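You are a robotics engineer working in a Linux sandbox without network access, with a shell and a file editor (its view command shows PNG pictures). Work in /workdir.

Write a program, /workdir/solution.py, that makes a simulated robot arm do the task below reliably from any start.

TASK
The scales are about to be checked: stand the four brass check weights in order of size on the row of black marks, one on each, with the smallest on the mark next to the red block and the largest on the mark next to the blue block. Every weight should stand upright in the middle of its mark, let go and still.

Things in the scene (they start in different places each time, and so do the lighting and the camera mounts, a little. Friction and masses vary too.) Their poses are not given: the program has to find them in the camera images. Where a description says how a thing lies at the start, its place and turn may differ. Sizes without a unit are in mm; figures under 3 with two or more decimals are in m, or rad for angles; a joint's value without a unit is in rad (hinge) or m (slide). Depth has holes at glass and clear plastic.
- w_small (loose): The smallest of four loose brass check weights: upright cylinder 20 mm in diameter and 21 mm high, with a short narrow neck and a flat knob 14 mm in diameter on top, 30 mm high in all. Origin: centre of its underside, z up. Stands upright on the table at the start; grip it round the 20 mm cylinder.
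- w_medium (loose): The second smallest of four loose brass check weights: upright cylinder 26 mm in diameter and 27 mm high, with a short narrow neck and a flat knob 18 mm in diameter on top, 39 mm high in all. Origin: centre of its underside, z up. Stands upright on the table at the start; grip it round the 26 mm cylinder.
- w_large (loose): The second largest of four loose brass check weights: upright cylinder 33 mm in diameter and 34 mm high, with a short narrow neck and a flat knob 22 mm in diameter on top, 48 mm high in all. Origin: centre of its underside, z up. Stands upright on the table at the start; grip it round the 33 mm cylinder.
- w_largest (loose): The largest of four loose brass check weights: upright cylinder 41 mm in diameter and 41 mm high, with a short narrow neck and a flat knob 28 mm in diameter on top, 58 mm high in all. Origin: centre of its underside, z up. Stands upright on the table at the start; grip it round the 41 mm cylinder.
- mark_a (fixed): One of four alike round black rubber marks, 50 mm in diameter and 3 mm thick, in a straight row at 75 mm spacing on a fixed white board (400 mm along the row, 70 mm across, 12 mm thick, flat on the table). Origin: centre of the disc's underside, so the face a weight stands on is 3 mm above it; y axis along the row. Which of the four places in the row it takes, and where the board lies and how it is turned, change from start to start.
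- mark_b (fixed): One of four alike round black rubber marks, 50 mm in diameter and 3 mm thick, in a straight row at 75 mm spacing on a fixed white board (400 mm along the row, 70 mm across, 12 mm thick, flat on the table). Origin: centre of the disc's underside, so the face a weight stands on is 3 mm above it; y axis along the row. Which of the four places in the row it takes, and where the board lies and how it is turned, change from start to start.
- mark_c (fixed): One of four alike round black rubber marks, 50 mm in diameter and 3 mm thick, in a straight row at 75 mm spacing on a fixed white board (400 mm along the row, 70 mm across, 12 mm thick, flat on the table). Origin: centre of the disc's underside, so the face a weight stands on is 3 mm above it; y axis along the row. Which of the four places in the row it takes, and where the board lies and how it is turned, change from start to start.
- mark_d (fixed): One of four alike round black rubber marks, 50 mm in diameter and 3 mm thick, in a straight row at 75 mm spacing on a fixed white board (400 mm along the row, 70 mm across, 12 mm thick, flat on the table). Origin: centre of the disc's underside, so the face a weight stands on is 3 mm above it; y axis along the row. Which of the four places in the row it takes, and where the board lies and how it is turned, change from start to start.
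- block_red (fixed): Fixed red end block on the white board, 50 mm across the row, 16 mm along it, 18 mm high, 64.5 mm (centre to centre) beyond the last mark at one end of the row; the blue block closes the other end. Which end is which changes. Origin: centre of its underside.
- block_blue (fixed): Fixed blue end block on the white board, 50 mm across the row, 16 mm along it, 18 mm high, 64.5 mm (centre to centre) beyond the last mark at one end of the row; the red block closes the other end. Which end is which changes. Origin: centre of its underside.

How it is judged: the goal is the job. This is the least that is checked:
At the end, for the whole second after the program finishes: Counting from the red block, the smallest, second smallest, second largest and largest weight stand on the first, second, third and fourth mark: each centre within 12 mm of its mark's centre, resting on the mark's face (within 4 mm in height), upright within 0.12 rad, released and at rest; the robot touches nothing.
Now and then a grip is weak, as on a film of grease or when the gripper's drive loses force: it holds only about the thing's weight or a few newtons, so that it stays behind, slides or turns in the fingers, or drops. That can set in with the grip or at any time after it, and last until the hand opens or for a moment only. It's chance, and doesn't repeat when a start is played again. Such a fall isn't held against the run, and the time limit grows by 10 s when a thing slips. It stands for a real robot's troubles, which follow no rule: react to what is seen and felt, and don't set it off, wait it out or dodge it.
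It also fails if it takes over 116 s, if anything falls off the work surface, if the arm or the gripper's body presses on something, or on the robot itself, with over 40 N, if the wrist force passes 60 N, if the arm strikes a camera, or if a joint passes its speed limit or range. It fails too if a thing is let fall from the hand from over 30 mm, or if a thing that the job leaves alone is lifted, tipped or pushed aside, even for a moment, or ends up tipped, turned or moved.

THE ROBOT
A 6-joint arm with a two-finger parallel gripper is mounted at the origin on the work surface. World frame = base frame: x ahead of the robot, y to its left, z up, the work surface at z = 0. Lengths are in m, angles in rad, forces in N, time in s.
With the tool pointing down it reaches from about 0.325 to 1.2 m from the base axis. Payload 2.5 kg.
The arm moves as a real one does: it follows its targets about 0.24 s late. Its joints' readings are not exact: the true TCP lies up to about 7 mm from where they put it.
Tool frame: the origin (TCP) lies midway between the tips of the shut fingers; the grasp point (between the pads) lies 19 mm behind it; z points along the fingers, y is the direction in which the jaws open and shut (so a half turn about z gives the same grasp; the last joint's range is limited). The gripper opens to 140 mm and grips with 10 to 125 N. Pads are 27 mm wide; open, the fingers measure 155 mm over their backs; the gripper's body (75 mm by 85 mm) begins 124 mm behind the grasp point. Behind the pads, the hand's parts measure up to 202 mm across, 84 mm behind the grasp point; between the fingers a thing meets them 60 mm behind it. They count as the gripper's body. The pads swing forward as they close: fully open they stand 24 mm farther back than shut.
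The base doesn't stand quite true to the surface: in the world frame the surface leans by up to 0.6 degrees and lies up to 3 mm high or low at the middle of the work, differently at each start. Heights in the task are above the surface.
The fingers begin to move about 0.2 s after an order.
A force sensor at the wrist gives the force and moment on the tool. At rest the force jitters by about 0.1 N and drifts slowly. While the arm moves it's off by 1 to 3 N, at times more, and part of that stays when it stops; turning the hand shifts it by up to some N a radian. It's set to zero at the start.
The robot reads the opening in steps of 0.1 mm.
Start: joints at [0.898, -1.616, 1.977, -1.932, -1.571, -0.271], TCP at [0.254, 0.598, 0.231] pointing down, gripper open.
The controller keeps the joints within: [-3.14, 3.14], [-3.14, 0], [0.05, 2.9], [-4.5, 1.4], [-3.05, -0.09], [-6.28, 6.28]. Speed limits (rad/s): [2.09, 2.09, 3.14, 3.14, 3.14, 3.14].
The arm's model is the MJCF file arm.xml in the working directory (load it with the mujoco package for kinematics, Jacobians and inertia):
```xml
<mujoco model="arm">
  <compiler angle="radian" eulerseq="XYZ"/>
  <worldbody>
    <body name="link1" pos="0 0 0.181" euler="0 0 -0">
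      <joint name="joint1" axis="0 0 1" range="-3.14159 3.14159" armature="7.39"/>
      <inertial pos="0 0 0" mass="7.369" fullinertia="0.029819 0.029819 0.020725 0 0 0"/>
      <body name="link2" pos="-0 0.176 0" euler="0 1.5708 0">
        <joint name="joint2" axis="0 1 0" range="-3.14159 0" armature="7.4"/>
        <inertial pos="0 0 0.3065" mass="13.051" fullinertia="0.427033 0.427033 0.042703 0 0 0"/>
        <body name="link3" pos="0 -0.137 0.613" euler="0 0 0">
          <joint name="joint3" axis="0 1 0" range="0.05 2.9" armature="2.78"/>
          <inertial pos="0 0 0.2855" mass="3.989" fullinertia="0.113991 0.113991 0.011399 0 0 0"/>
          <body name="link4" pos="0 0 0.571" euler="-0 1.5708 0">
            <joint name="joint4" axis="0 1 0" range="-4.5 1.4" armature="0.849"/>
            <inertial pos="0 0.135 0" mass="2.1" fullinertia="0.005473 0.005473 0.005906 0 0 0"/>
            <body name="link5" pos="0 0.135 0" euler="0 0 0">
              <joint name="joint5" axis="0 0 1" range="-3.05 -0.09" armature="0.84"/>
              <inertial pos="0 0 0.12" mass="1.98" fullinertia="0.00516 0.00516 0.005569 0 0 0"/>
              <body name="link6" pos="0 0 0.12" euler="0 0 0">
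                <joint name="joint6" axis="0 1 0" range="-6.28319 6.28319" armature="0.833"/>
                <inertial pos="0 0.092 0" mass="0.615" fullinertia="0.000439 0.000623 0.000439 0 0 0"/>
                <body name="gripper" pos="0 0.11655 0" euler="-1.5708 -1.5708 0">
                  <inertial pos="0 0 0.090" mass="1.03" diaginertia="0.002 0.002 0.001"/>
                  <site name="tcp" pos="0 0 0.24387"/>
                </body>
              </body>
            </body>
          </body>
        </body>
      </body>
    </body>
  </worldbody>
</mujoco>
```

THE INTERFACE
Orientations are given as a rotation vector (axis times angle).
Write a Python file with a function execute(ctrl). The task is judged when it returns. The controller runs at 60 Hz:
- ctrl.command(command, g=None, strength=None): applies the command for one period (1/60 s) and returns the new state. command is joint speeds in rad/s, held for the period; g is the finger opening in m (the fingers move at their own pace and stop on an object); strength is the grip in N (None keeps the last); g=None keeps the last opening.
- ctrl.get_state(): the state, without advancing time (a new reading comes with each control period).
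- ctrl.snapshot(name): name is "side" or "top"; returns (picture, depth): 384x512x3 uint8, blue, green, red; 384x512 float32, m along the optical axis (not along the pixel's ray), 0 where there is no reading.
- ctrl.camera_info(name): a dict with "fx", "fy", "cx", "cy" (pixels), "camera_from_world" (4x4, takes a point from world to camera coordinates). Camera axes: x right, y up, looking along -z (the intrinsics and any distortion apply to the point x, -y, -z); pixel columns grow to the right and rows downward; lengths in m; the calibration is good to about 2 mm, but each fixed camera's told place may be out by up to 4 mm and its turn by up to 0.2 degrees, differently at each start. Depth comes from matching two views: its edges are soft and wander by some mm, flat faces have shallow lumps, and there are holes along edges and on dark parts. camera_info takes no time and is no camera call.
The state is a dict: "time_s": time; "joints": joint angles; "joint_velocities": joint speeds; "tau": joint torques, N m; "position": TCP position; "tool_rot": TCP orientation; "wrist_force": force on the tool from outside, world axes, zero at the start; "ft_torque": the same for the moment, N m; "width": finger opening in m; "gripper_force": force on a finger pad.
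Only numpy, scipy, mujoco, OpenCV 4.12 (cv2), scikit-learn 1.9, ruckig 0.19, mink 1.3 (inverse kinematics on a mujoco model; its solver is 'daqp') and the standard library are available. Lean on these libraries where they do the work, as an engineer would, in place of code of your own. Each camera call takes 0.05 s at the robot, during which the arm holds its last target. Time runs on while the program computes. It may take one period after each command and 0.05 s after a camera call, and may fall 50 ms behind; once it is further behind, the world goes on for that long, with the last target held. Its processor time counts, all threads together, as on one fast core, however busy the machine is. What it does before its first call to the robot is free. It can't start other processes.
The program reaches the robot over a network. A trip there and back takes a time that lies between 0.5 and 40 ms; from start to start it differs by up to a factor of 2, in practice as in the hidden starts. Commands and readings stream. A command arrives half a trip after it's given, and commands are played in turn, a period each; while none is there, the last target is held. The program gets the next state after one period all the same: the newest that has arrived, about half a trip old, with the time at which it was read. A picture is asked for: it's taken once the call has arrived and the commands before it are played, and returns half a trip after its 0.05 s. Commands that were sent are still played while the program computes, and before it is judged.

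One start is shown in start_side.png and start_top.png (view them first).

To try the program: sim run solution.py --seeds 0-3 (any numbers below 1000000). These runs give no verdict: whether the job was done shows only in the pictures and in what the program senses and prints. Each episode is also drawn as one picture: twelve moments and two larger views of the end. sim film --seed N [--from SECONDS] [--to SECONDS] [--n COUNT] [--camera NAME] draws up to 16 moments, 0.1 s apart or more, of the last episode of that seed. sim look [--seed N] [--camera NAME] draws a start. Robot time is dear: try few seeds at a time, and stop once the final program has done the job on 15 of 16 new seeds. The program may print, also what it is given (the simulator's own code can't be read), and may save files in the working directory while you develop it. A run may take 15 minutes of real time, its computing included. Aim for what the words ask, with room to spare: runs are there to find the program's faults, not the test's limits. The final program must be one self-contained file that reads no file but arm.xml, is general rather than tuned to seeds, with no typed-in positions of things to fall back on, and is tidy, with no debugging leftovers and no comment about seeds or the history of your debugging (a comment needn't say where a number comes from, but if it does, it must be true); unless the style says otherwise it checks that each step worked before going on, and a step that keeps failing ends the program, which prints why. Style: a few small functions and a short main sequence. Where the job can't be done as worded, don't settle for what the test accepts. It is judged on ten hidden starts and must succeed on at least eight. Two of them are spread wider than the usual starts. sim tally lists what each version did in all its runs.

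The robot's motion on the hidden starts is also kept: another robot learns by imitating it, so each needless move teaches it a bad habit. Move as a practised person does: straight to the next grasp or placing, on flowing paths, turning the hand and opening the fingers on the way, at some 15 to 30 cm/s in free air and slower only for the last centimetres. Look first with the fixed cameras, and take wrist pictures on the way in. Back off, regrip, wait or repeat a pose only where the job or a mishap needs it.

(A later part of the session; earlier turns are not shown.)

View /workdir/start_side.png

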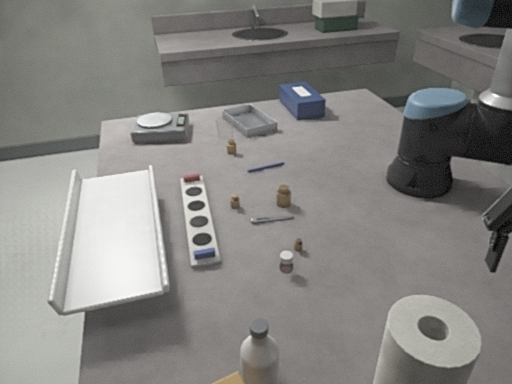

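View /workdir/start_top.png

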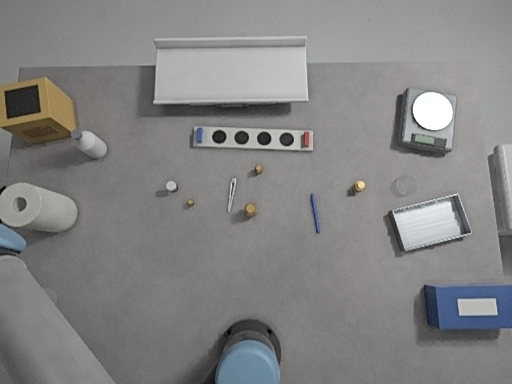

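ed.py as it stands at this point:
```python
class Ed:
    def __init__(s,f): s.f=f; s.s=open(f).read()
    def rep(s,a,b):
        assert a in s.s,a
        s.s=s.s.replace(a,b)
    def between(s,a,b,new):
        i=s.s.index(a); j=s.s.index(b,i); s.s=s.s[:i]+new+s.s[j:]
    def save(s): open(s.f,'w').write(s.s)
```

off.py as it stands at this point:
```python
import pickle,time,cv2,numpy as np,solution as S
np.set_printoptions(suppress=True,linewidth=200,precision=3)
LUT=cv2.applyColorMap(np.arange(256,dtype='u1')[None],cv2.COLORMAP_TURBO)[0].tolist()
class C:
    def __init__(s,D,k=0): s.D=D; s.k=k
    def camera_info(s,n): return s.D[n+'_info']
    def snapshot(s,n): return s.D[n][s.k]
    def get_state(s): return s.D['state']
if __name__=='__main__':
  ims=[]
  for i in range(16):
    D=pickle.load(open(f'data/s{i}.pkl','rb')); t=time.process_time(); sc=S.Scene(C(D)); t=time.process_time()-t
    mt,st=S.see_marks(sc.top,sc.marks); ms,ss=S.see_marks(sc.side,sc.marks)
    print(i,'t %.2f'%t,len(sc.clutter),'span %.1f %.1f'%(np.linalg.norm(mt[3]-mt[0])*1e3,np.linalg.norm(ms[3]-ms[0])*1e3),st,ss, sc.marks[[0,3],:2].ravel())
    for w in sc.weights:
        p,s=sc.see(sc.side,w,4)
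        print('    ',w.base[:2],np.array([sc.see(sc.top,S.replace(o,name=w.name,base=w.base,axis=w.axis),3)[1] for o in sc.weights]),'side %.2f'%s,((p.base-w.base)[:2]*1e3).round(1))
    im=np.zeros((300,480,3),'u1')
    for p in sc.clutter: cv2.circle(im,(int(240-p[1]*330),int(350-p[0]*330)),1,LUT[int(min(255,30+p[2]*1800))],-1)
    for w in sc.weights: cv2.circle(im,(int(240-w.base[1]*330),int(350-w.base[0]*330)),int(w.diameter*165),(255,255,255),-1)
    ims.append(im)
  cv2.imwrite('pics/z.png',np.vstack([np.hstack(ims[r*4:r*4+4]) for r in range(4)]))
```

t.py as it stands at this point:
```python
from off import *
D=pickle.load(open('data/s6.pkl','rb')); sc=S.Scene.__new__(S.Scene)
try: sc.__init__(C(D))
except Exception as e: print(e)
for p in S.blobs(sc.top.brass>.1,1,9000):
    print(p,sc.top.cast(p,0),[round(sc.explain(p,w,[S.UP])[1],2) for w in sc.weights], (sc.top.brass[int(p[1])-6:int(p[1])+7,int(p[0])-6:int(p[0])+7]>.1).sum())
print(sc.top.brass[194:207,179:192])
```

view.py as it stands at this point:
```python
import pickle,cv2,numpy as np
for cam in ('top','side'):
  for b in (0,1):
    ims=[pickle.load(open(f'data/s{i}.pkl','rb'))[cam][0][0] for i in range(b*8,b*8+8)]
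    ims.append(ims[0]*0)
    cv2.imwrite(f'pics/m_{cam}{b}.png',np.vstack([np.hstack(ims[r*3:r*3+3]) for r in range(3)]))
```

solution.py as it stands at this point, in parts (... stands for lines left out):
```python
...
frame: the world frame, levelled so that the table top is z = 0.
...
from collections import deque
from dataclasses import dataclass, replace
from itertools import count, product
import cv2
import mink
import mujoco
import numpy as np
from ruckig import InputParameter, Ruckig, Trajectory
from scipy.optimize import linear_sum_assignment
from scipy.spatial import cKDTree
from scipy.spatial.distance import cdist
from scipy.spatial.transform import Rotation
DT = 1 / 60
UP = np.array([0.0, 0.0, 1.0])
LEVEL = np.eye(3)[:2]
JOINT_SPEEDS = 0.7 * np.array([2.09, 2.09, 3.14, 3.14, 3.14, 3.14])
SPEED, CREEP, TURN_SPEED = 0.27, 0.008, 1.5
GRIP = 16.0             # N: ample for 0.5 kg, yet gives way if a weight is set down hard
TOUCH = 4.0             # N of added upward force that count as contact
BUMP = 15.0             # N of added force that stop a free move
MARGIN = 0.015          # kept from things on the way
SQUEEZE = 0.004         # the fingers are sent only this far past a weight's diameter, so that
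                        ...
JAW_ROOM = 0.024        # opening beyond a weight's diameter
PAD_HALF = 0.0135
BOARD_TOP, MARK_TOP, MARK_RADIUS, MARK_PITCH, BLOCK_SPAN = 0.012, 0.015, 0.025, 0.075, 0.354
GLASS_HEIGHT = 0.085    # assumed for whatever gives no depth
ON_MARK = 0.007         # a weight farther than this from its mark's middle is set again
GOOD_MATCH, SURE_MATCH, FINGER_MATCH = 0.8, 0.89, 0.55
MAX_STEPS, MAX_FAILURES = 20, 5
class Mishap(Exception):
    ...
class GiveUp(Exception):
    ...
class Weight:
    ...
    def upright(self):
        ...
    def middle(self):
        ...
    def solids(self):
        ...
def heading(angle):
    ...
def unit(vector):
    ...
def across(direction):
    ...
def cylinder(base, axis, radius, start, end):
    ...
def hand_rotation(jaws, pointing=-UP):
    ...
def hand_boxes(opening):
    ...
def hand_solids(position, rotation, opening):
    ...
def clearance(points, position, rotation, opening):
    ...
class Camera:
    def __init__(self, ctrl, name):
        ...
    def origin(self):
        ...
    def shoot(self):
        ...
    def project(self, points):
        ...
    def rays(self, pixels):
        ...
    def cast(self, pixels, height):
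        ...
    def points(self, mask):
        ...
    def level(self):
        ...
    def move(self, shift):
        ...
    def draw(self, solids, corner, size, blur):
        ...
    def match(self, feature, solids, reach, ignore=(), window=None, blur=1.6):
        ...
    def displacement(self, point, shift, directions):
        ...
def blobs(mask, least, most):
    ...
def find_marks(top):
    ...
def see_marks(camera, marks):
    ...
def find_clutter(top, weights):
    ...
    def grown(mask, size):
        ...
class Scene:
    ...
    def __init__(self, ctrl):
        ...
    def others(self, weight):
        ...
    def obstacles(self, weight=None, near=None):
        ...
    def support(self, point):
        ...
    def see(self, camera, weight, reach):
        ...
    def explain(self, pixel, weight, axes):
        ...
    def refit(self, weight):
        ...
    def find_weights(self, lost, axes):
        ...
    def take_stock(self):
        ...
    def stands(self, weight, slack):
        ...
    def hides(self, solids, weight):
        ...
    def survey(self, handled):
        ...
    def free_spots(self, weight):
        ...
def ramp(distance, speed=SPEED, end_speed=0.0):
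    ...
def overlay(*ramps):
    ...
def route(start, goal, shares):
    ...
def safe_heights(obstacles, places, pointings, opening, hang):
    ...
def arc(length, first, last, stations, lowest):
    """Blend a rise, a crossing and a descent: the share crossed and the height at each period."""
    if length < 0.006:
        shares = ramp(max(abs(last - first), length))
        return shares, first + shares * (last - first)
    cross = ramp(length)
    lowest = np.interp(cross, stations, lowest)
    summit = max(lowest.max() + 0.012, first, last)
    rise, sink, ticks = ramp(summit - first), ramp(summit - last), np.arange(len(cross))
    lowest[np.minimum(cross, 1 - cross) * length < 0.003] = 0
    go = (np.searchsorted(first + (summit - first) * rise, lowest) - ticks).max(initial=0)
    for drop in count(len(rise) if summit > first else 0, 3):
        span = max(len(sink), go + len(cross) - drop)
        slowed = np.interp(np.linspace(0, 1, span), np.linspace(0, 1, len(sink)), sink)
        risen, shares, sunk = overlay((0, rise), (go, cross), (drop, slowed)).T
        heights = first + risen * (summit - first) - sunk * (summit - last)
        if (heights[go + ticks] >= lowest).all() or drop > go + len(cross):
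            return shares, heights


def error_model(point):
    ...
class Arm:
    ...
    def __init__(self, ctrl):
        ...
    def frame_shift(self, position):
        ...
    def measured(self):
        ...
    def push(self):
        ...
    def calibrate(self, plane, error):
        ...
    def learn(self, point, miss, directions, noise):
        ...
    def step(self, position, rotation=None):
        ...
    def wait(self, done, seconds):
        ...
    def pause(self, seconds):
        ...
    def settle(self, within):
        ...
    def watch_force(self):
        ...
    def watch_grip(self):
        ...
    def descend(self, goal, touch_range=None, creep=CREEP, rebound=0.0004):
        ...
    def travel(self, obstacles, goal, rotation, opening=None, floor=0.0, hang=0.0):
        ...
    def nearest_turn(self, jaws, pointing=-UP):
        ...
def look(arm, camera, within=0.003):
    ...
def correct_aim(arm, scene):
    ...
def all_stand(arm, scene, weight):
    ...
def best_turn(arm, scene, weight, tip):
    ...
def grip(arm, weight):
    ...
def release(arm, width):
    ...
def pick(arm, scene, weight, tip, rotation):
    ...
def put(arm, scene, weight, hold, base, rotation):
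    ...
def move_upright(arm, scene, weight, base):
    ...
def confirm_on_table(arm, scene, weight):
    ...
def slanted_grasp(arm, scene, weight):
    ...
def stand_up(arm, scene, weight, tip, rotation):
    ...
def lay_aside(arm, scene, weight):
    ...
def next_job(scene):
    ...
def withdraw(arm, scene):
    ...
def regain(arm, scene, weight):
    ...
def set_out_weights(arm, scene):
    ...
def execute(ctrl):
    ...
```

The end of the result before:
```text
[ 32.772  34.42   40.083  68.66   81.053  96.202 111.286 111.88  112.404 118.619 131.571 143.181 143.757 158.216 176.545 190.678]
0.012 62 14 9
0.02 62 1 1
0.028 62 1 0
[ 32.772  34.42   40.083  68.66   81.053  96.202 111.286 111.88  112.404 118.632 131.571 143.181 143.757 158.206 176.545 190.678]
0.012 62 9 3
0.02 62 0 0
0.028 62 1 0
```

```bash
cd /workdir; cat > prof.py <<'E'
import sys,pickle,cv2,numpy as np
ims=[]
for k in sys.argv[1:]:
    A=np.array(pickle.load(open(f'data/L{k}.pkl','rb'))['st']); t=A[:,0]
    v=np.linalg.norm(A[4:,4:7]-A[:-4,4:7],axis=1)/(t[4:]-t[:-4]+1e-6)
    im=np.full((240,1900,3),255,'u1')
    for y in (0,.1,.2,.3): cv2.line(im,(0,int(235-y*600)),(1900,int(235-y*600)),(220,220,220))
    for x,y,c in ((t,A[:,6]*900,(255,0,0)),(t[2:-2],v*600,(0,0,255)),(t,A[:,10]*900,(0,160,0))): cv2.polylines(im,[np.c_[x*56,235-y].astype('i4')],False,c)
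    ims.append(im)
cv2.imwrite('pics/z2.png',np.vstack(ims))
E
python prof.py 10837499 11066584 10969914 10969966; cat solution.py
```

View /workdir/pics/z2.png

View /workdir/pics/film_35_12.png

```text
"""Stand four brass check weights on their marks, smallest by the red block.

The fixed cameras find the board, the weights and the clutter by matching
silhouettes. On the way in, the side camera corrects the hand's aim; each weight
is set down by touch and checked in the picture. Positions are in the table
frame: the world frame, levelled so that the table top is z = 0.
"""
from collections import deque
from dataclasses import dataclass, replace
from itertools import count, product

import cv2
import mink
import mujoco
import numpy as np
from ruckig import InputParameter, Ruckig, Trajectory
from scipy.optimize import linear_sum_assignment
from scipy.spatial import cKDTree
from scipy.spatial.distance import cdist
from scipy.spatial.transform import Rotation

DT = 1 / 60
UP = np.array([0.0, 0.0, 1.0])
LEVEL = np.eye(3)[:2]
JOINT_SPEEDS = 0.7 * np.array([2.09, 2.09, 3.14, 3.14, 3.14, 3.14])
SPEED, CREEP, TURN_SPEED = 0.27, 0.008, 1.5
GRIP = 16.0             # N: ample for 0.5 kg, yet gives way if a weight is set down hard
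TOUCH = 4.0             # N of added upward force that count as contact
BUMP = 15.0             # N of added force that stop a free move
MARGIN = 0.015          # kept from things on the way
SQUEEZE = 0.004         # the fingers are sent only this far past a weight's diameter, so that
                        # they cannot shut on top of one that has slipped out
JAW_ROOM = 0.024        # opening beyond a weight's diameter
PAD_HALF = 0.0135
BOARD_TOP, MARK_TOP, MARK_RADIUS, MARK_PITCH, BLOCK_SPAN = 0.012, 0.015, 0.025, 0.075, 0.354
GLASS_HEIGHT = 0.085    # assumed for whatever gives no depth
ON_MARK = 0.007         # a weight farther than this from its mark's middle is set again
GOOD_MATCH, SURE_MATCH, FINGER_MATCH = 0.8, 0.89, 0.55
MAX_STEPS, MAX_FAILURES = 20, 5


class Mishap(Exception):
    """A step did not work; look again and retry."""


class GiveUp(Exception):
    """The job cannot go on."""


# ------------------------------------------------------------------ shapes

@dataclass(eq=False)
class Weight:
    name: str
    diameter: float
    shoulder: float             # height of the cylinder
    knob: float
    height: float
    base: np.ndarray = None     # centre of the underside
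    axis: np.ndarray = None     # from the underside to the knob

    @property
    def upright(self):
        return self.axis[2] > 0.9

    @property
    def middle(self):
        return self.base + self.axis * self.height / 2

    def solids(self):
        neck = self.shoulder + 0.4 * (self.height - self.shoulder)
        return [cylinder(self.base, self.axis, self.diameter / 2, 0, self.shoulder),
                cylinder(self.base, self.axis, self.knob / 4, self.shoulder, neck),
                cylinder(self.base, self.axis, self.knob / 2, neck, self.height)]


def heading(angle):
    return np.array([np.cos(angle), np.sin(angle), 0.0])


def unit(vector):
    return vector / np.linalg.norm(vector)


def across(direction):
    """The level unit vector square to a direction."""
    return unit(np.array([-direction[1], direction[0], 0.0]))


def cylinder(base, axis, radius, start, end):
    """Points round both rims of a cylinder that is upright or level."""
    a, b = LEVEL if axis[2] > 0.9 else (UP, across(axis))
    angles = np.linspace(0, 2 * np.pi, 20, endpoint=False)[:, None]
    rim = base + radius * (np.cos(angles) * a + np.sin(angles) * b)
    return np.vstack([rim + start * axis, rim + end * axis])


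def hand_rotation(jaws, pointing=-UP):
    return np.column_stack([np.cross(jaws, pointing), jaws, pointing])


def hand_boxes(opening):
    """Tool-frame (low, high) corners: two pads, two finger backs, links, body, wrist."""
    half = opening / 2
    tip = np.sqrt(0.1 ** 2 - (half - 0.005) ** 2) - 0.1     # pads swing back as they open
    boxes = []
    for thickness, start in ((0.0075, tip), (0.012, tip - 0.035)):
        boxes += [((-PAD_HALF, y, tip - 0.07), (PAD_HALF, y + thickness, start))
                  for y in (half, -half - thickness)]
    links = max(half + 0.031, 0.065)
    boxes += [((-0.02, -links, -0.18), (0.02, links, tip - 0.068)),
              ((-0.045, -0.05, -0.31), (0.045, 0.05, -0.143)),
              ((-0.15, -0.15, -0.42), (0.15, 0.15, -0.31))]
    return np.array(boxes)


def hand_solids(position, rotation, opening):
    return [position + np.array(list(product(*box.T))) @ rotation.T for box in hand_boxes(opening)]


def clearance(points, position, rotation, opening):
    """Distance from the hand to the nearest point, negative inside the hand."""
    local = (points - position) @ rotation
    gaps = [np.maximum(low - local, local - high).max(axis=1).min(initial=1.0)
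            for low, high in hand_boxes(opening)]
    return min(gaps)


# ------------------------------------------------------------------ cameras

class Camera:
    def __init__(self, ctrl, name):
        info = ctrl.camera_info(name)
        self.ctrl, self.name = ctrl, name
        lens = np.array([[info["fx"], 0, info["cx"]], [0, info["fy"], info["cy"]], [0, 0, 1]])
        self.matrix = lens @ np.diag([1, -1, -1]) @ np.array(info["camera_from_world"])[:3]

    @property
    def origin(self):
        return -np.linalg.solve(self.matrix[:, :3], self.matrix[:, 3])

    def shoot(self):
        image, depth = self.ctrl.snapshot(self.name)
        self.depth = cv2.medianBlur(depth, 3)
        # Scaled so that the table, most of the picture, is a neutral grey of 128.
        self.image = image * np.float32(128 / np.median(image[120::6, 100:400:6], axis=(0, 1)))
        blue, green, red = cv2.split(self.image)
        self.grey = (blue + green + red) / 3
        # The picture's colour is softer than its brightness, so the brightness is softened to match.
        self.brass = np.clip((np.minimum(red, green) - blue) / (cv2.GaussianBlur(self.grey, (0, 0), 1.6) + 20), 0, 0.22)

    def project(self, points):
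        scaled = points @ self.matrix[:, :3].T + self.matrix[:, 3]
        return scaled[..., :2] / scaled[..., 2:]

    def rays(self, pixels):
        inverse = np.linalg.inv(self.matrix[:, :3])
        return pixels @ inverse[:, :2].T + inverse[:, 2]

    def cast(self, pixels, height):
        """Where the pixels' rays meet the level plane at a height."""
        rays, origin = self.rays(pixels), self.origin
        return origin + rays * (height - origin[2]) / rays[..., 2:]

    def points(self, mask):
        """Points measured by depth under a mask."""
        rows, columns = np.nonzero(mask & (self.depth > 0))
        return self.origin + self.rays(np.column_stack([columns, rows])) * self.depth[rows, columns, None]

    def level(self):
        """Fit the table, z = plane . (x, y, 1), and work in heights above it from now on."""
        sample = np.zeros(self.depth.shape, bool)
        sample[::3, ::3] = True
        points = self.points(sample)
        points = points[(np.abs(points[:, :2] - [0.52, 0]) < [0.27, 0.5]).all(axis=1)]
        terms, plane = np.column_stack([points[:, :2], np.ones(len(points))]), np.zeros(3)
        for band in (0.02, 0.008, 0.005, 0.005):
            flat = np.abs(terms @ plane - points[:, 2]) < band
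            plane = np.linalg.lstsq(terms[flat], points[flat, 2], rcond=None)[0]
        self.matrix[:, [0, 1, 3]] += np.outer(self.matrix[:, 2], plane)
        return plane

    def move(self, shift):
        self.matrix[:, 3] -= self.matrix[:, :3] @ shift

    def draw(self, solids, corner, size, blur):
        """Soft silhouette of convex solids in a window of the picture."""
        fine = np.zeros((size[1] * 4, size[0] * 4), np.uint8)
        for solid in solids:
            outline = ((self.project(solid) - corner + 0.5) * 4 - 0.5) * 16
            cv2.fillConvexPoly(fine, cv2.convexHull(outline.round().astype(np.int32)), 255, shift=4)
        coarse = cv2.resize(fine, tuple(size), interpolation=cv2.INTER_AREA)
        return cv2.GaussianBlur(coarse.astype(np.float32) / 255, (0, 0), blur)

    def match(self, feature, solids, reach, ignore=(), window=None, blur=1.6):
        """Pixel shift and correlation of the solids' silhouette in a feature image."""
        pixels = self.project(np.vstack(solids) if window is None else window)
        low = np.maximum(pixels.min(axis=0) - reach - 2, 0).astype(int)
        high = np.minimum(pixels.max(axis=0) + reach + 4, feature.shape[::-1]).astype(int)
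        if (high - low).min() < 8:
            return np.zeros(2), 0.0
        seen = feature[low[1]:high[1], low[0]:high[0]]
        mask = (self.draw(ignore, low, high - low, 1.6) < 0.08).astype(np.float32)
        model = self.draw(solids, low - reach, high - low + 2 * reach, blur)
        scores = cv2.matchTemplate(model, seen, cv2.TM_CCOEFF_NORMED, mask=mask)
        scores = np.nan_to_num(scores, posinf=0, neginf=0)
        row, column = np.add(np.unravel_index(scores[1:-1, 1:-1].argmax(), (2 * reach - 1,) * 2), 1)
        lines = np.array([scores[row, column - 1:column + 2], scores[row - 1:row + 2, column]])
        slope, bend = (lines[:, 2] - lines[:, 0]) / 2, np.minimum(lines @ [1, -2, 1], -1e-6)
        step = np.clip(-slope / bend, -0.5, 0.5)
        peak = scores[row, column] + (slope * step + bend * step ** 2 / 2).sum()
        return reach - np.array([column, row]) - step, float(peak)

    def displacement(self, point, shift, directions):
        """The move of a point, along two given directions, that shifts its image so."""
        directions = 0.001 * np.array(directions)
        slopes = self.project(point + directions) - self.project(point)
        return np.linalg.solve(slopes.T, shift) @ directions


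def blobs(mask, least, most):
    """Centre pixels of the mask's patches whose area lies in a range."""
    _, _, stats, centres = cv2.connectedComponentsWithStats(mask.astype(np.uint8))
    areas = stats[:, cv2.CC_STAT_AREA]
    return centres[(areas >= least) & (areas <= most)]


def find_marks(top):
    """The middles of the four marks' faces, counted from the red block."""
    blue, green, red = cv2.split(top.image)
    reds = blobs((red > 1.35 * green) & (green < 1.2 * blue) & (red > 70), 25, 250)
    blues = blobs((blue > 1.3 * red) & (blue > 70), 25, 250)
    steps = (np.arange(4)[:, None] - 1.5) * MARK_PITCH
    for ends in product(reds, blues):
        first, last = top.cast(np.array(ends), 0.026) * [1, 1, 0] + MARK_TOP * UP
        if abs(np.linalg.norm(last - first) - BLOCK_SPAN) > 0.02:
            continue
        marks, found = see_marks(top, (first + last) / 2 + steps * unit(last - first))
        if found.all():
            return marks.mean(axis=0) + steps * unit((steps * marks).sum(axis=0))
    raise GiveUp("no row of four marks between a red and a blue block is in sight")


def see_marks(camera, marks):
    """Where a camera sees marks that are roughly known, and which of them it sees."""
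    spots = camera.cast(blobs(camera.grey < 85, 50, 600), (BOARD_TOP + MARK_TOP) / 2)
    spots[:, 2] = MARK_TOP
    distances, nearest = cKDTree(spots).query(marks)
    return spots[nearest], distances < 0.022


def find_clutter(top, weights):
    """Top points of everything on the table but the weights and the robot."""
    def grown(mask, size):
        return cv2.dilate(mask.astype(np.uint8), np.ones((size, size))) > 0

    brass = top.draw([s for w in weights for s in w.solids()], 0, top.depth.shape[::-1], 1.0) > 0.1
    robot = (top.depth > 0) & (top.depth < top.origin[2] - 0.35)
    free = ~grown(brass, 5) & ~grown(robot, 13)
    solid = top.points(free)
    # Glass leaves broad holes in the depth.
    holes = cv2.morphologyEx((top.depth == 0).astype(np.uint8), cv2.MORPH_OPEN, np.ones((5, 5)))
    glass = top.cast(np.argwhere(free & (holes > 0))[:, ::-1], GLASS_HEIGHT / 2) + GLASS_HEIGHT / 2 * UP
    # Long thin things lie too flat for depth, but stand out from the table in colour.
    contrast = np.abs(top.image - cv2.medianBlur(cv2.convertScaleAbs(top.image), 11)).max(axis=2)
    lines = free & (cv2.blur(contrast, (2, 2)) > 11)
    _, labels, stats, _ = cv2.connectedComponentsWithStats(lines.astype(np.uint8))
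    long = np.hypot(stats[:, cv2.CC_STAT_WIDTH], stats[:, cv2.CC_STAT_HEIGHT]) > 24
    flat = top.cast(np.argwhere(lines & long[labels])[:, ::-1], 0.005) + 0.005 * UP
    points = np.vstack([solid[solid[:, 2] > 0.01], glass, flat])
    points = points[np.hypot(points[:, 0], points[:, 1]) > 0.31]
    points = points[np.argsort(-points[:, 2])]
    cells = np.round(points[:, :2] / 0.006) @ [4096, 1]
    return points[np.unique(cells, return_index=True)[1]]


class Scene:
    """What is known of the table: the marks, the weights (smallest first) and the clutter."""

    def __init__(self, ctrl):
        self.weights = [Weight("smallest", 0.020, 0.021, 0.014, 0.030),
                        Weight("second smallest", 0.026, 0.027, 0.018, 0.039),
                        Weight("second largest", 0.033, 0.034, 0.022, 0.048),
                        Weight("largest", 0.041, 0.041, 0.028, 0.058)]
        self.top, self.side = Camera(ctrl, "top"), Camera(ctrl, "side")
        self.top.shoot()
        self.side.shoot()
        self.plane = (self.top.level() + self.side.level()) / 2
        self.marks = find_marks(self.top)
        # The two cameras disagree by some millimetres: make them meet halfway.
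        seen, found = see_marks(self.side, self.marks)
        if not found.any():
            raise GiveUp("the side camera does not see the marks")
        half = np.median((seen - self.marks)[found], axis=0) / 2
        self.top.move(half)
        self.side.move(-half)
        self.marks += half
        self.find_weights(self.weights, [UP])
        self.take_stock()

    def others(self, weight):
        return [other for other in self.weights if other.name != weight.name]

    def obstacles(self, weight=None, near=None):
        """Points on everything but this weight, optionally only those near a place."""
        others = self.others(weight) if weight else self.weights
        points = np.vstack([self.clutter] + [solid for other in others for solid in other.solids()])
        return points if near is None else points[np.linalg.norm(points - near, axis=1) < 0.45]

    def support(self, point):
        """Height of what a weight at this place rests on."""
        row, offset = unit(self.marks[3] - self.marks[0]), point - self.marks.mean(axis=0)
        if np.linalg.norm((self.marks - point)[:, :2], axis=1).min() < MARK_RADIUS:
            return MARK_TOP
        return BOARD_TOP if abs(offset @ row) < 0.2 and abs(offset @ across(row)) < 0.035 else 0.0

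    def see(self, camera, weight, reach):
        """The weight moved level to where a camera sees it, and the match's score."""
        others = [solid for other in self.weights
                  if other.base is not None and np.linalg.norm((other.middle - weight.middle)[:2]) > 0.02
                  for solid in other.solids()]
        shift, score = camera.match(camera.brass, weight.solids(), reach, others)
< truncated lines 323-544 >
...p.linalg.norm(np.median(self.forces, axis=0)) + BUMP:
            self.step(self.measured + 0.005 * UP)
            self.pause(0.35)
            raise Mishap("the hand bumped into something")

    def watch_grip(self):
        if not self.grasp_width:
            return
        closed_by, force = self.grasp_width - self.state["width"], self.state["gripper_force"]
        self.unsteady |= abs(closed_by) > 0.0006 or force < 0.7 * GRIP
        if closed_by > 0.0015 and force < 0.3 * GRIP:
            # Brake, and lift the fingers away from the falling weight.
            self.grasp_width = None
            glide = self.velocity * [1, 1, 0]
            rise = max(self.measured[2] + 0.015 - self.position[2], 0) * UP
            for tick in range(15):
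                self.step(self.position + glide * 0.8 ** tick + rise * 0.3 * 0.7 ** tick)
            raise Mishap("the weight slipped out of the fingers")

    def descend(self, goal, touch_range=None, creep=CREEP, rebound=0.0004):
        """Go down to a point, lining up first; with a range, creep on until something is touched."""
        start, way = self.position, goal - self.position
        shares = overlay((0, ramp(np.linalg.norm(way[:2]))),
                         (0, ramp(abs(way[2]), 0.12, creep if touch_range else 0.0)))
        path = start + shares[:, [0, 0, 1]] * way
        if touch_range:
            path = np.vstack([path, goal - np.arange(0, touch_range, creep * DT)[1:, None] * UP])
        for point in path:
            self.step(point)
            self.watch_grip()
            slow = self.measured[2] < goal[2] + 0.003
            if touch_range and self.push[2] > (TOUCH if slow else 2 * TOUCH):
                self.step(np.r_[point[:2], self.measured[2] + rebound])
                self.forces.clear()
                return
            self.watch_force()

    def travel(self, obstacles, goal, rotation, opening=None, floor=0.0, hang=0.0):
        """Move in one arc over the things on the way, turning the hand and setting the fingers."""
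        start, first = self.position, Rotation.from_matrix(self.rotation)
        turn = (Rotation.from_matrix(rotation) * first.inv()).as_rotvec()
        length = max(np.linalg.norm((goal - start)[:2]), np.linalg.norm(turn) * SPEED / TURN_SPEED)
        stations = np.linspace(0, 1, int(length / 0.015) + 2)
        pointings = (Rotation.from_rotvec(np.outer(stations, turn)) * first).apply(UP)
        lowest = safe_heights(obstacles, route(start, goal, stations), pointings,
                              opening or self.state["width"], hang)
        to_end = np.minimum(stations, 1 - stations) * length
        lowest = np.maximum(lowest, floor - np.maximum(0.025 - to_end, 0))
        shares, heights = arc(length, start[2], goal[2], stations, lowest)
        rotations = (Rotation.from_rotvec(np.outer(shares, turn)) * first).as_matrix()
        for share, place, height, turned in zip(shares, route(start, goal, shares), heights, rotations):
            if opening and share > 0:
                self.opening = opening
            self.step(np.r_[place, height], turned)
            self.watch_grip()
            self.watch_force()

    def nearest_turn(self, jaws, pointing=-UP):
        """Of the two hand rotations that give a grasp, the one nearer to the present one."""
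        return hand_rotation(jaws if jaws @ self.rotation[:, 1] >= 0 else -jaws, pointing)


# ------------------------------------------------------------------ handling

def look(arm, camera, within=0.003):
    """Take a picture as the hand slows down; return where the hand was in it."""
    arm.settle(within)
    before = arm.measured
    camera.shoot()
    arm.state = arm.ctrl.get_state()
    return (before + arm.measured) / 2


def correct_aim(arm, scene):
    """Find the fingertips in the side picture and learn how far off the joints put them."""
    side = scene.side
    tip = look(arm, side)
    fingers = hand_solids(tip, arm.rotation, arm.state["width"] + 0.0015)[:4]
    ends = np.vstack([finger[1::2] for finger in fingers[:2]])
    window = np.vstack([ends, ends - 0.015 * arm.rotation[:, 2]])
    dark = -np.clip(side.image.max(axis=2), 55, 100)
    shift, score = side.match(dark, fingers, 7, window=window, blur=0.6)
    if score > FINGER_MATCH and np.abs(shift).max() < 6:
        sight = unit(tip - side.origin)
        directions = np.array([across(sight), np.cross(sight, across(sight))])
        oblique = np.linalg.norm(np.cross(arm.rotation[:, 1], directions[0]))
        noise = np.array([0.001, 0.0015]) + np.array([0.001, 0.003]) * oblique
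        arm.learn(tip, side.displacement(tip, shift, directions), directions, noise)


def all_stand(arm, scene, weight):
    """Whether the side camera finds this weight, and the others on marks that it can see, in place."""
    hand = hand_solids(look(arm, scene.side, 0.01), arm.rotation, arm.state["width"])[:-1]
    visible = [other for other in scene.others(weight)
               if other.upright and other.base[2] > BOARD_TOP and not scene.hides(hand, other)]
    # Weights in the row cover each other, which leaves their distance from the camera vague.
    return scene.stands(weight, 0.012) and all(scene.stands(other, np.inf) for other in visible)


def best_turn(arm, scene, weight, tip):
    """The upright hand rotation with room for the fingers that least blocks the side camera."""
    points = scene.obstacles(weight, near=tip)
    points = points[(np.linalg.norm((points - tip)[:, :2], axis=1) < 0.12)]
    best = across(tip - scene.side.origin)
    options = []
    for angle in np.linspace(-np.pi / 2, np.pi / 2, 18, endpoint=False):
        rotation = arm.nearest_turn(Rotation.from_rotvec(angle * UP).apply(best))
        room = clearance(points, tip, rotation, weight.diameter + JAW_ROOM)
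        options.append((min(room, 0.014) - 0.004 * abs(angle), rotation))
    return max(options, key=lambda option: option[0])[1]


def grip(arm, weight):
    """Close gently and check by width and force that the weight is held."""
    for _ in range(2):
        shut = weight.diameter - SQUEEZE
        for opening in np.linspace(arm.opening, shut, 17):
            arm.opening = opening
            arm.step(arm.position)
        firm = arm.wait(lambda: arm.state["gripper_force"] > 0.7 * GRIP, 0.6)
        arm.pause(0.05)
        if firm and abs(arm.state["width"] - weight.diameter) < 0.004:
            arm.grasp_width, arm.unsteady = arm.state["width"], False
            arm.forces.clear()
            return
        release(arm, weight.diameter)
    raise Mishap(f"no firm grip on the {weight.name} weight")


def release(arm, width):
    arm.grasp_width, arm.opening = None, width + JAW_ROOM
    if not arm.wait(lambda: arm.state["width"] > arm.opening - 0.008, 1.5):
        raise GiveUp("the fingers do not open")


def pick(arm, scene, weight, tip, rotation):
    """Take a weight with the fingertips at a pose; return its base and axis in the tool frame."""
    opening = weight.diameter + JAW_ROOM
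    over = np.r_[tip[:2], np.vstack(weight.solids())[:, 2].max() + MARGIN + 0.001]
    arm.travel(scene.obstacles(), over, rotation, opening)
    if not arm.wait(lambda: abs(arm.state["width"] - opening) < 0.001, 1.5):
        raise GiveUp("the fingers do not reach their opening")
    correct_aim(arm, scene)
    if weight.upright:
        arm.descend(tip)
        arm.settle(0.006)
    else:
        # Too low to do by sight: feel for the table, then leave room for the pads to swing.
        arm.descend(tip + 0.007 * UP, touch_range=0.022, creep=CREEP / 2, rebound=0.003)
        arm.settle(0.001)
    grip(arm, weight)
    return (weight.base - tip) @ rotation, weight.axis @ rotation


def put(arm, scene, weight, hold, base, rotation):
    """Carry the weight in hand to a place, set it down by touch and let go."""
    placed = replace(weight, base=base, axis=rotation @ hold[1])
    tip = base - rotation @ hold[0]
    hang = tip[2] - np.vstack(placed.solids())[:, 2].min()
    # Carry it too high to jam under the fingers if it drops; stop as high as it could have slid.
    arm.travel(scene.obstacles(weight), tip + max(weight.shoulder - hang + 0.001, 0.014) * UP, rotation,
               floor=MARK_TOP + np.hypot(weight.height, weight.diameter), hang=hang)

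    # See how it sits in the fingers: to one side, or lower if it has slid.
    held = replace(placed, base=look(arm, scene.side) + rotation @ hold[0])
    others = [solid for other in scene.others(weight) for solid in other.solids()]
    shift, score = scene.side.match(scene.side.brass, held.solids(), 5 + int(weight.height / 0.005), others)
    seen = np.zeros(3)
    if score > SURE_MATCH:
        seen = scene.side.displacement(held.middle, shift, [across(tip - scene.side.origin), UP])
    early = max(0.004, 0.001 - seen[2]) + 0.009 * (arm.unsteady or score < SURE_MATCH)
    early = min(early, arm.position[2] - tip[2] - 0.001)

    arm.descend(tip - seen * [1, 1, 0] + early * UP, touch_range=early + 0.005)
    release(arm, weight.diameter)
    weight.base, weight.axis = placed.base, placed.axis


def move_upright(arm, scene, weight, base):
    """Take a standing weight from above and stand it at a place."""
    height = max(0.0085, 0.3 * weight.shoulder) * UP
    tip = weight.base + height
    hold = pick(arm, scene, weight, tip, best_turn(arm, scene, weight, tip))
    put(arm, scene, weight, hold, base, best_turn(arm, scene, weight, base + height))
    if not all_stand(arm, scene, weight):
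        raise Mishap(f"the {weight.name} weight does not stand where it was put")


def confirm_on_table(arm, scene, weight):
    """Check from the side how a weight has come to rest on the table, and note just where."""
    withdraw(arm, scene)
    look(arm, scene.side, 0.01)
    seen, score = scene.see(scene.side, weight, 6)
    if score < 0.95 or np.linalg.norm(seen.base - weight.base) > 0.012:
        raise Mishap(f"the {weight.name} weight did not stay as it was put")
    weight.base = seen.base


def slanted_grasp(arm, scene, weight):
    """Fingertip pose at 45 degrees on a lying weight, or None if it is blocked or out of reach."""
    corner = PAD_HALF * np.sqrt(0.5)
    tip = weight.base + (corner + 0.002) * weight.axis + (corner - weight.diameter / 2) * UP
    rotation = arm.nearest_turn(across(weight.axis), -unit(UP + weight.axis))
    wrist = tip - 0.36 * rotation[:, 2]
    if min(np.hypot(*wrist[:2]), np.hypot(*tip[:2])) < 0.34:
        return None
    room = clearance(scene.obstacles(weight, near=tip), tip, rotation, weight.diameter + JAW_ROOM)
    return (tip, rotation) if room > 0.004 else None


def stand_up(arm, scene, weight, tip, rotation):
    """Grip a lying weight with the hand at 45 degrees: half a turn of the wrist then stands it up."""
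    hold = pick(arm, scene, weight, tip, rotation)
    spin = Rotation.from_rotvec(-np.copysign(np.pi - 0.002, arm.joints.q[5]) * UP).as_matrix()
    put(arm, scene, weight, hold, weight.middle - weight.diameter / 2 * UP, rotation @ spin)
    weight.axis = UP
    confirm_on_table(arm, scene, weight)


def lay_aside(arm, scene, weight):
    """Move a lying weight to a clear place, its knob away from the robot, where it can be stood up."""
    rotation = arm.nearest_turn(across(weight.axis))
    tip = weight.base + weight.axis * weight.shoulder / 2 - weight.diameter / 2 * UP
    points = scene.obstacles(weight, near=tip)
    for raised in np.arange(0, weight.diameter / 2, 0.002):
        if clearance(points, tip + raised * UP, rotation, weight.diameter + JAW_ROOM) > 0:
            break
    else:
        raise GiveUp(f"there is no room for the fingers beside the fallen {weight.name} weight")
    laid = (replace(weight, base=spot + weight.diameter / 2 * UP - weight.height / 2 * unit(spot), axis=unit(spot))
            for spot in scene.free_spots(weight)[:60])
    goal = next((pose for pose in laid if slanted_grasp(arm, scene, pose)), None)
    if goal is None:
        raise GiveUp(f"there is no clear place to stand the {weight.name} weight up")
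    hold = pick(arm, scene, weight, tip + raised * UP, rotation)
    jaws = np.sign(rotation[:, 1] @ across(weight.axis)) * across(goal.axis)
    put(arm, scene, weight, hold, goal.base, hand_rotation(jaws))
    confirm_on_table(arm, scene, weight)


def next_job(scene):
    """The weight to move next, largest first, and where to stand it; None when all are done."""
    waiting = [(weight, mark) for weight, mark in zip(scene.weights, scene.marks)
               if not weight.upright or np.linalg.norm(weight.base - mark) > ON_MARK][::-1]
    for weight, mark in sorted(waiting, key=lambda job: job[0].upright):
        if all(np.linalg.norm(other.middle[:2] - mark[:2]) > 0.05 for other in scene.others(weight)):
            return weight, mark
    if waiting:     # each is in another's way
        weight = min((weight for weight, _ in waiting),
                     key=lambda w: np.linalg.norm(scene.marks - w.base, axis=1).min())
        return weight, scene.free_spots(weight)[0]
    return None


def withdraw(arm, scene):
    """Lift the empty hand straight up, clear of the weights."""
    arm.travel(scene.obstacles(), np.r_[arm.position[:2], max(arm.position[2], 0.095)], arm.rotation)


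def regain(arm, scene, weight):
    """Free the hand; unless the weight stands where it was, move out of view and survey the table."""
    if arm.grasp_width:
        arm.descend(arm.position - 0.001 * UP, touch_range=max(arm.position[2] - 0.004, 0.001))
        release(arm, weight.diameter)
    withdraw(arm, scene)
    if not (weight.upright and all_stand(arm, scene, weight)):
        arm.travel(scene.obstacles(), *arm.home, floor=0.095)
        arm.settle(0.01)
        scene.survey(weight)


def set_out_weights(arm, scene):
    weight, failures = None, 0
    for _ in range(MAX_STEPS):
        try:
            if failures or not next_job(scene):
                regain(arm, scene, weight)
            if not (job := next_job(scene)):
                return
            weight, place = job
            if weight.upright:
                move_upright(arm, scene, weight, place)
            elif grasp := slanted_grasp(arm, scene, weight):
                stand_up(arm, scene, weight, *grasp)
            else:
                lay_aside(arm, scene, weight)
            failures = 0
        except Mishap as mishap:
            print(f"{arm.state['time_s']:.1f} s, {weight.name} weight: {mishap}")
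            failures += 1
            if failures == MAX_FAILURES:
                raise GiveUp(f"{failures} tries in a row have failed; last, {mishap}") from None
    raise GiveUp(f"the weights are not all in place after {MAX_STEPS} steps")


def execute(ctrl):
    cv2.setNumThreads(1)
    arm = Arm(ctrl)
    try:
        scene = Scene(ctrl)
        arm.calibrate(scene.plane, arm.error)
        set_out_weights(arm, scene)
        print("All four weights stand on their marks.")
    except GiveUp as reason:
        print(f"Stopped: {reason}.")
```

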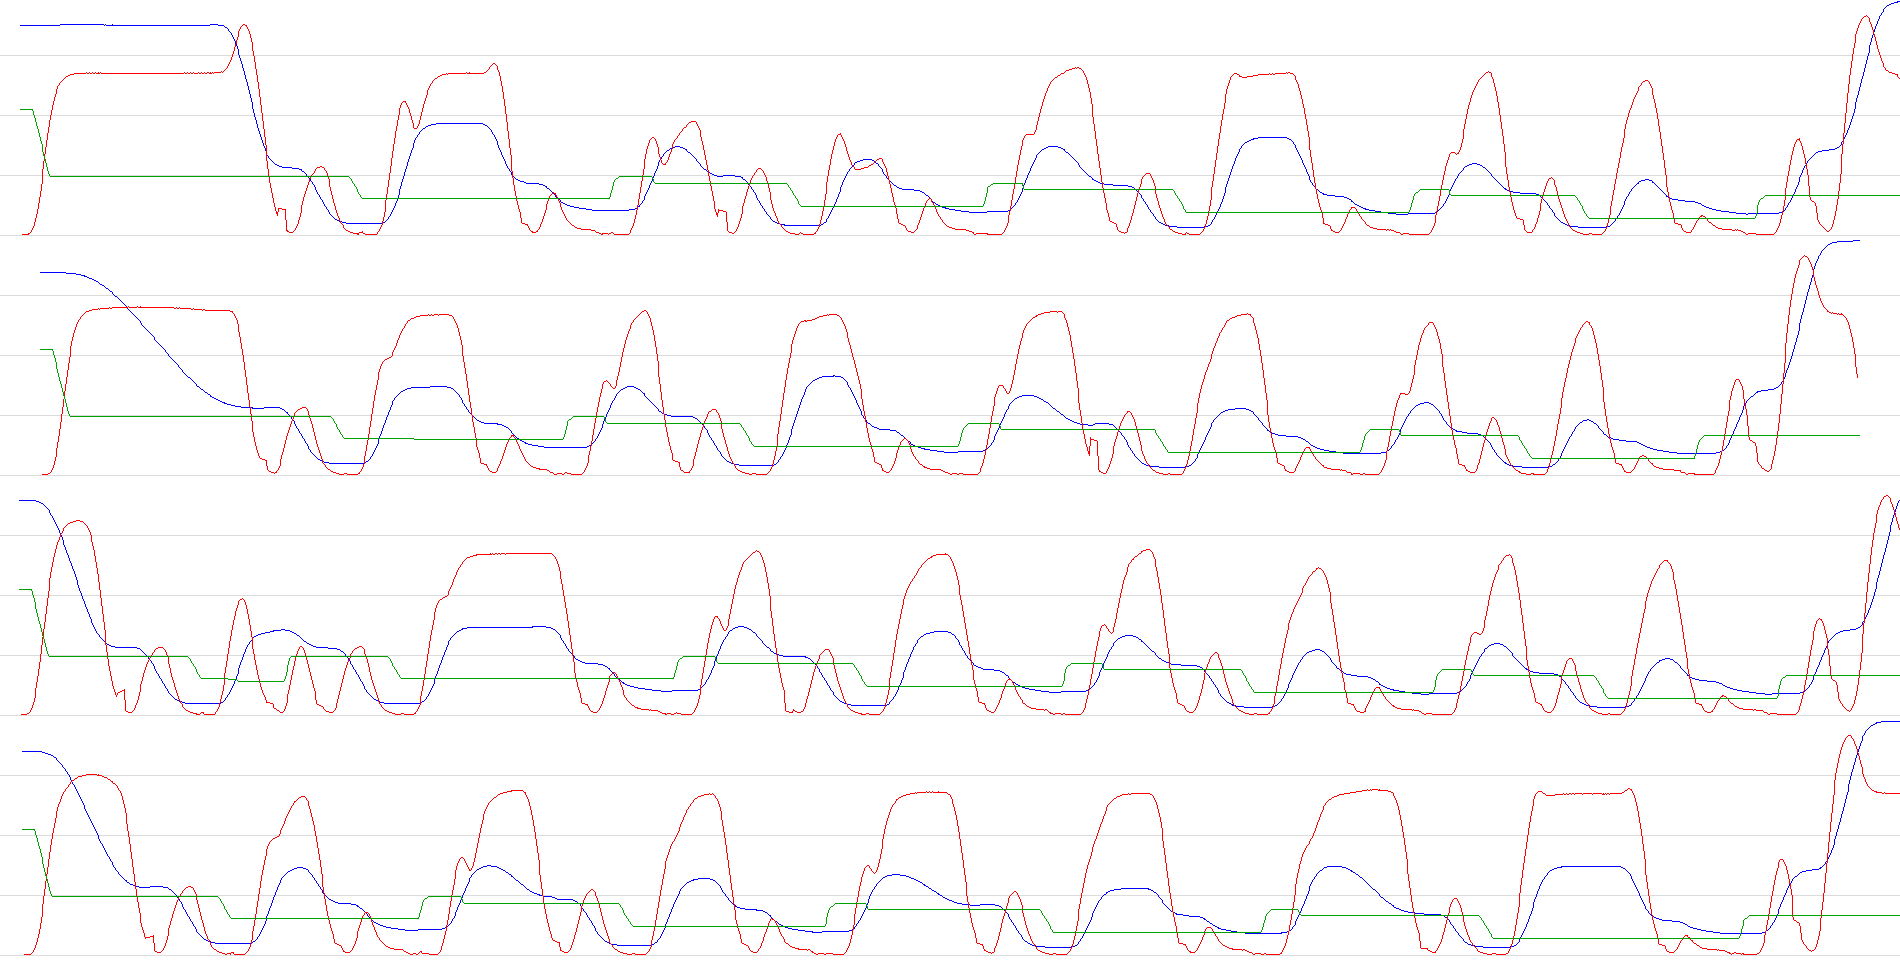

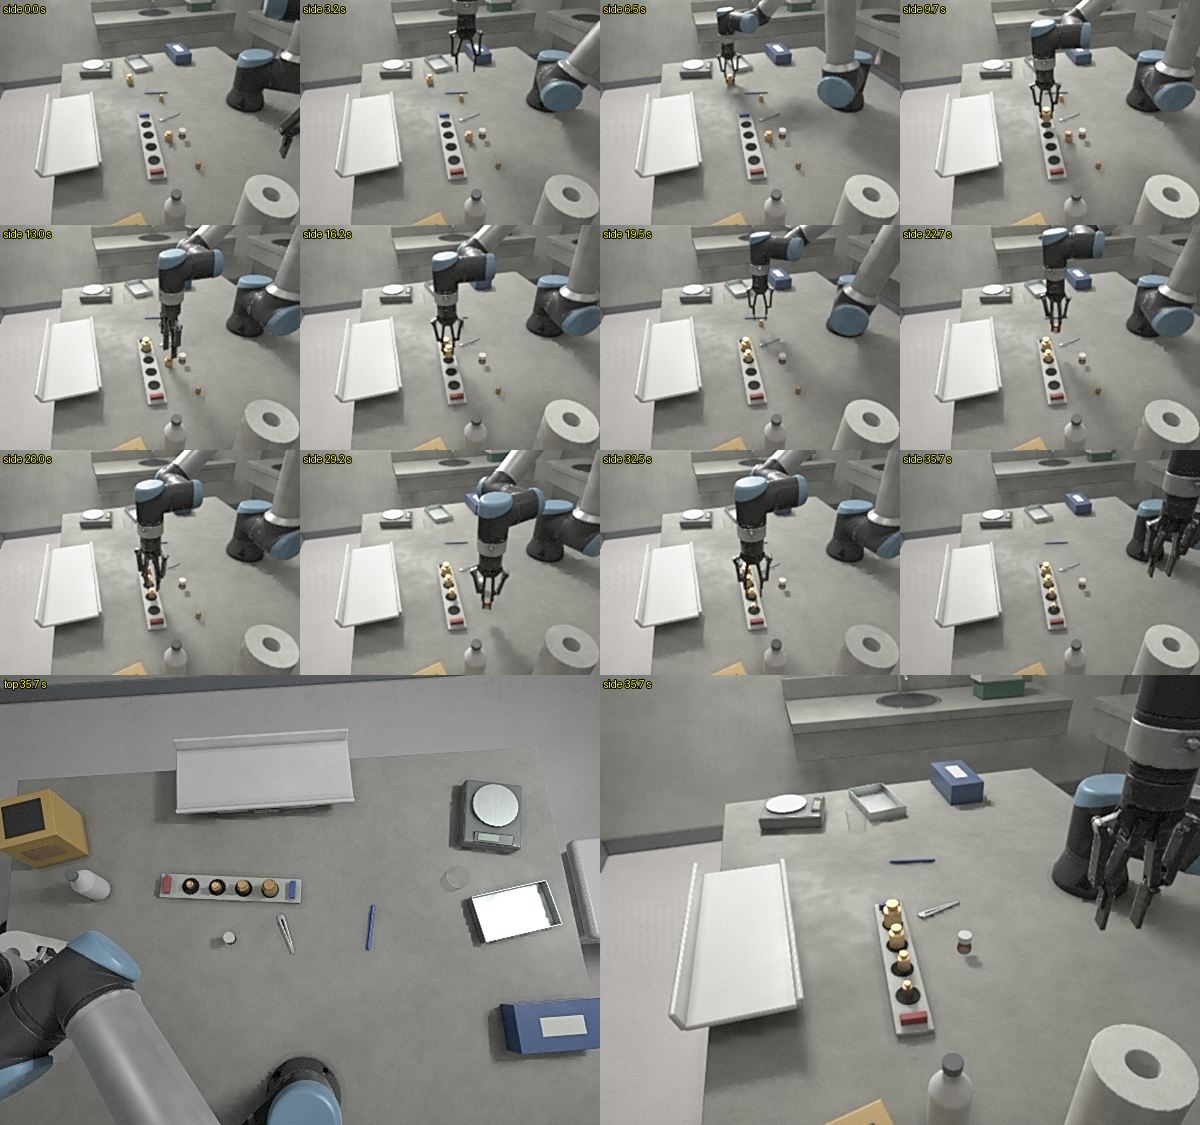

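```bash
cd /workdir; python - <<'E'
from ed import Ed
e=Ed('solution.py')
e.between("def find_marks","def find_clutter",'''def dark_spots(camera):
    """Middles of all the dark patches that could be marks, as points on the marks' faces."""
    spots = camera.cast(blobs(camera.grey < 85, 50, 600), (BOARD_TOP + MARK_TOP) / 2)
    return spots * [1, 1, 0] + MARK_TOP * UP


def find_marks(top):
    """The middles of the four marks' faces, counted from the red block."""
    spots = dark_spots(top)
    tree = cKDTree(spots)
    steps = (np.arange(4)[:, None] - 1.5) * MARK_PITCH
    for first, last in permutations(spots, 2):
        middle, row = (first + last) / 2, unit(last - first)
        distances, nearest = tree.query(middle + steps * row)
        if distances.max() > 0.008:
            continue
        blocks = top.project(middle + np.outer([-0.5, 0.5], row) * BLOCK_SPAN + 0.012 * UP)
        blue, _, red = np.transpose([cv2.getRectSubPix(top.image, (3, 3), p).mean(axis=(0, 1)) for p in blocks])
        if red[0] > 1.1 * blue[0] and blue[1] > 1.1 * red[1]:
            return spots[nearest].mean(axis=0) + steps * unit((steps * spots[nearest]).sum(axis=0))
    raise GiveUp("no row of four marks between a red and a blue block is in sight")


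''')
e.between("        seen, found = see_marks","        self.top.move(half)",'''        spots = dark_spots(self.side)
        distances, nearest = cKDTree(spots).query(self.marks)
        if distances.min() > 0.022:
            raise GiveUp("the side camera does not see the marks")
        half = np.median((spots[nearest] - self.marks)[distances <= 0.022], axis=0) / 2
''')
e.rep("count, product","count, permutations, product")
e.rep("        self.brass = np.clip((np.minimum(red, green) - blue) / (cv2.GaussianBlur(self.grey, (0, 0), 1.6) + 20), 0, 0.22)","        soft = cv2.GaussianBlur(self.grey, (0, 0), COLOUR_BLUR)\n        self.brass = np.clip((np.minimum(red, green) - blue) / (soft + 20), 0, 0.22)")
e.rep("blur=1.6","blur=COLOUR_BLUR"); e.rep(", 1.6) < 0.08",", COLOUR_BLUR) < 0.08")
e.rep("GOOD_MATCH, SURE","COLOUR_BLUR = 1.6       # pixels\nGOOD_MATCH, SURE")
e.rep('''    over = np.r_[tip[:2], np.vstack(weight.solids())[:, 2].max() + MARGIN + 0.001]
    arm.travel(scene.obstacles(), over, rotation, opening)
''','''    obstacles = scene.obstacles()
    above = safe_heights(obstacles, tip[None, :2], rotation[None, :, 2], opening, 0)[0] + 0.001
    arm.travel(obstacles, np.r_[tip[:2], above], rotation, opening)
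''')
e.rep("ramp(summit - first), ramp(summit - last),","ramp(summit - first, 0.2), ramp(summit - last, 0.2),")
e.rep('''    for _ in range(2):
        shut = weight.diameter - SQUEEZE
        for opening in np.linspace(arm.opening, shut, 17):''','''    for _ in range(2):
        for opening in np.linspace(arm.opening, weight.diameter - SQUEEZE, 17):''')
e.rep("def look(arm, camera, within=0.003)","def look(arm, camera, within=0.004)")
e.save()
E
cat > t.py <<'E'
from off import *
for i in range(16):
    sc=S.Scene(C(pickle.load(open(f'data/s{i}.pkl','rb')))); m=sc.marks; row=S.unit(m[3]-m[0])
    b=sc.top.project(m.mean(0)+np.outer([-.5,.5],row)*.354+.012*S.UP); c=np.array([cv2.getRectSubPix(sc.top.image,(3,3),p).mean((0,1)) for p in b])
    g=lambda cam:[int(cam.grey[int(v),int(u)]) for u,v in cam.project(m)]
    print(i,m[0,:2],round(c[0,2]/c[0,0],2),round(c[1,0]/c[1,2],2),g(sc.top),g(sc.side),len(S.dark_spots(sc.top)),np.array([sc.refit(w) for w in sc.weights]))
E
OMP_NUM_THREADS=1 timeout 600 python t.py
cat > press.py <<'E'

def set_out_weights(arm,scene):
    for w in (scene.weights[0],scene.weights[3]):
        tip=w.base+max(.0085,.3*w.shoulder)*UP
        pick(arm,scene,w,tip,best_turn(arm,scene,w,tip)); arm.grasp_width=None; p=arm.position; F=[]
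        for k in range(20): arm.step(p+UP*.015*(k+1)/20)
        arm.pause(.4)
        for k in range(25): arm.step(p+UP*(.015-.019*(k+1)/25)); F.append(np.linalg.norm(arm.state['wrist_force']))
        for k in range(30): arm.step(arm.position); F.append(np.linalg.norm(arm.state['wrist_force']))
        print(w.name,np.round(F[25::2]),arm.state['gripper_force'],(arm.measured-p)*1e3)
        release(arm,w.diameter)
E
cat solution.py press.py > dev.py; timeout 600 sim run dev.py --seeds 1,12
```

```text
0 [ 0.646 -0.196] 1.88 1.94 [45, 39, 49, 56] [47, 47, 47, 49] 17 [0.994 0.996 0.997 0.997]
1 [ 0.636 -0.014] 1.85 1.89 [42, 45, 39, 42] [51, 52, 54, 51] 15 [0.992 0.995 0.993 0.993]
2 [0.692 0.094] 1.69 2.0 [32, 38, 30, 39] [47, 45, 45, 44] 14 [0.995 0.996 0.994 0.991]
3 [0.621 0.118] 1.49 1.82 [66, 59, 49, 45] [51, 50, 51, 46] 14 [0.991 0.983 0.995 0.989]
4 [ 0.598 -0.037] 1.68 1.85 [49, 49, 45, 37] [71, 71, 74, 64] 15 [0.996 0.996 0.996 0.995]
5 [ 0.572 -0.089] 1.85 1.89 [53, 51, 59, 53] [51, 53, 54, 57] 14 [0.995 0.995 0.997 0.995]
6 [0.68  0.112] 1.65 1.72 [43, 45, 46, 52] [41, 42, 38, 46] 15 [0.987 0.983 0.985 0.992]
7 [ 0.65  -0.077] 1.73 1.5 [52, 66, 74, 46] [55, 49, 48, 48] 14 [0.995 0.994 0.996 0.995]
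8 [0.573 0.138] 1.9 1.78 [37, 47, 51, 44] [62, 66, 70, 74] 20 [0.998 0.995 0.994 0.994]
9 [ 0.695 -0.112] 1.78 1.77 [55, 58, 57, 65] [65, 70, 67, 69] 17 [0.991 0.998 0.994 0.997]
10 [0.64  0.073] 1.69 1.85 [47, 49, 49, 40] [72, 71, 65, 65] 15 [0.996 0.997 0.998 0.997]
11 [0.561 0.004] 1.74 1.92 [50, 48, 58, 42] [75, 69, 73, 74] 10 [0.991 0.996 0.992 0.996]
12 [0.576 0.278] 1.64 1.89 [42, 36, 32, 52] [56, 42, 45, 57] 15 [0.994 0.993 0.994 0.994]
13 [0.592 0.239] 1.54 1.78 [77, 69, 72, 69] [51, 54, 50, 49] 16 [0.996 0.994 0.995 0.995]
14 [0.631 0.064] 1.78 1.41 [40, 52, 44, 62] [48, 54, 54, 56] 10 [0.996 0.996 0.996 0.996]
15 [ 0.556 -0.113] 1.49 1.69 [63, 66, 69, 68] [52, 61, 59, 58] 11 [0.993 0.997 0.998 0.992]
seed 1: ran (12.51 s, 0.22 s of it while the program computed)
  peaks (forces smoothed over 0.04 s; joint_speed as a share of its limit): {'wrist_N': 44.15, 'joint_speed': 0.29}
  printed:
    smallest [ 0.  0.  0.  0.  1. 34. 33. 33. 34. 33. 35. 37. 34. 39. 39.] 19.18055534362793 [ 1.77969302  1.16862404 -2.06741286]
    largest [ 5.  4.  5.  6.  6. 37. 37. 38. 39. 39. 41. 38. 40. 41. 44.] 20.451032370328903 [ 1.81921259 -0.59426377 -2.06405335]
    All four weights stand on their marks.
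seed 12: ran (14.1 s, 0.1 s of it while the program computed)
  peaks (forces smoothed over 0.04 s; joint_speed as a share of its limit): {'wrist_N': 43.47, 'joint_speed': 0.28}
  printed:
    smallest [ 0.  0.  1.  1.  1. 28. 33. 36. 39. 40. 38. 41. 41. 35. 39.] 19.744315333664417 [ 1.76152235  0.98842659 -2.0774375 ]
    largest [ 4.  4.  5.  4.  5. 34. 40. 39. 39. 39. 41. 41. 40. 44. 43.] 20.31059503555298 [ 1.28998183 -1.7018216  -1.56334527]
    All four weights stand on their marks.
seed 1 drawn, picture: /workdir/pics/film_37_1.png
seed 12 drawn, picture: /workdir/pics/film_37_12.png
2 run
```

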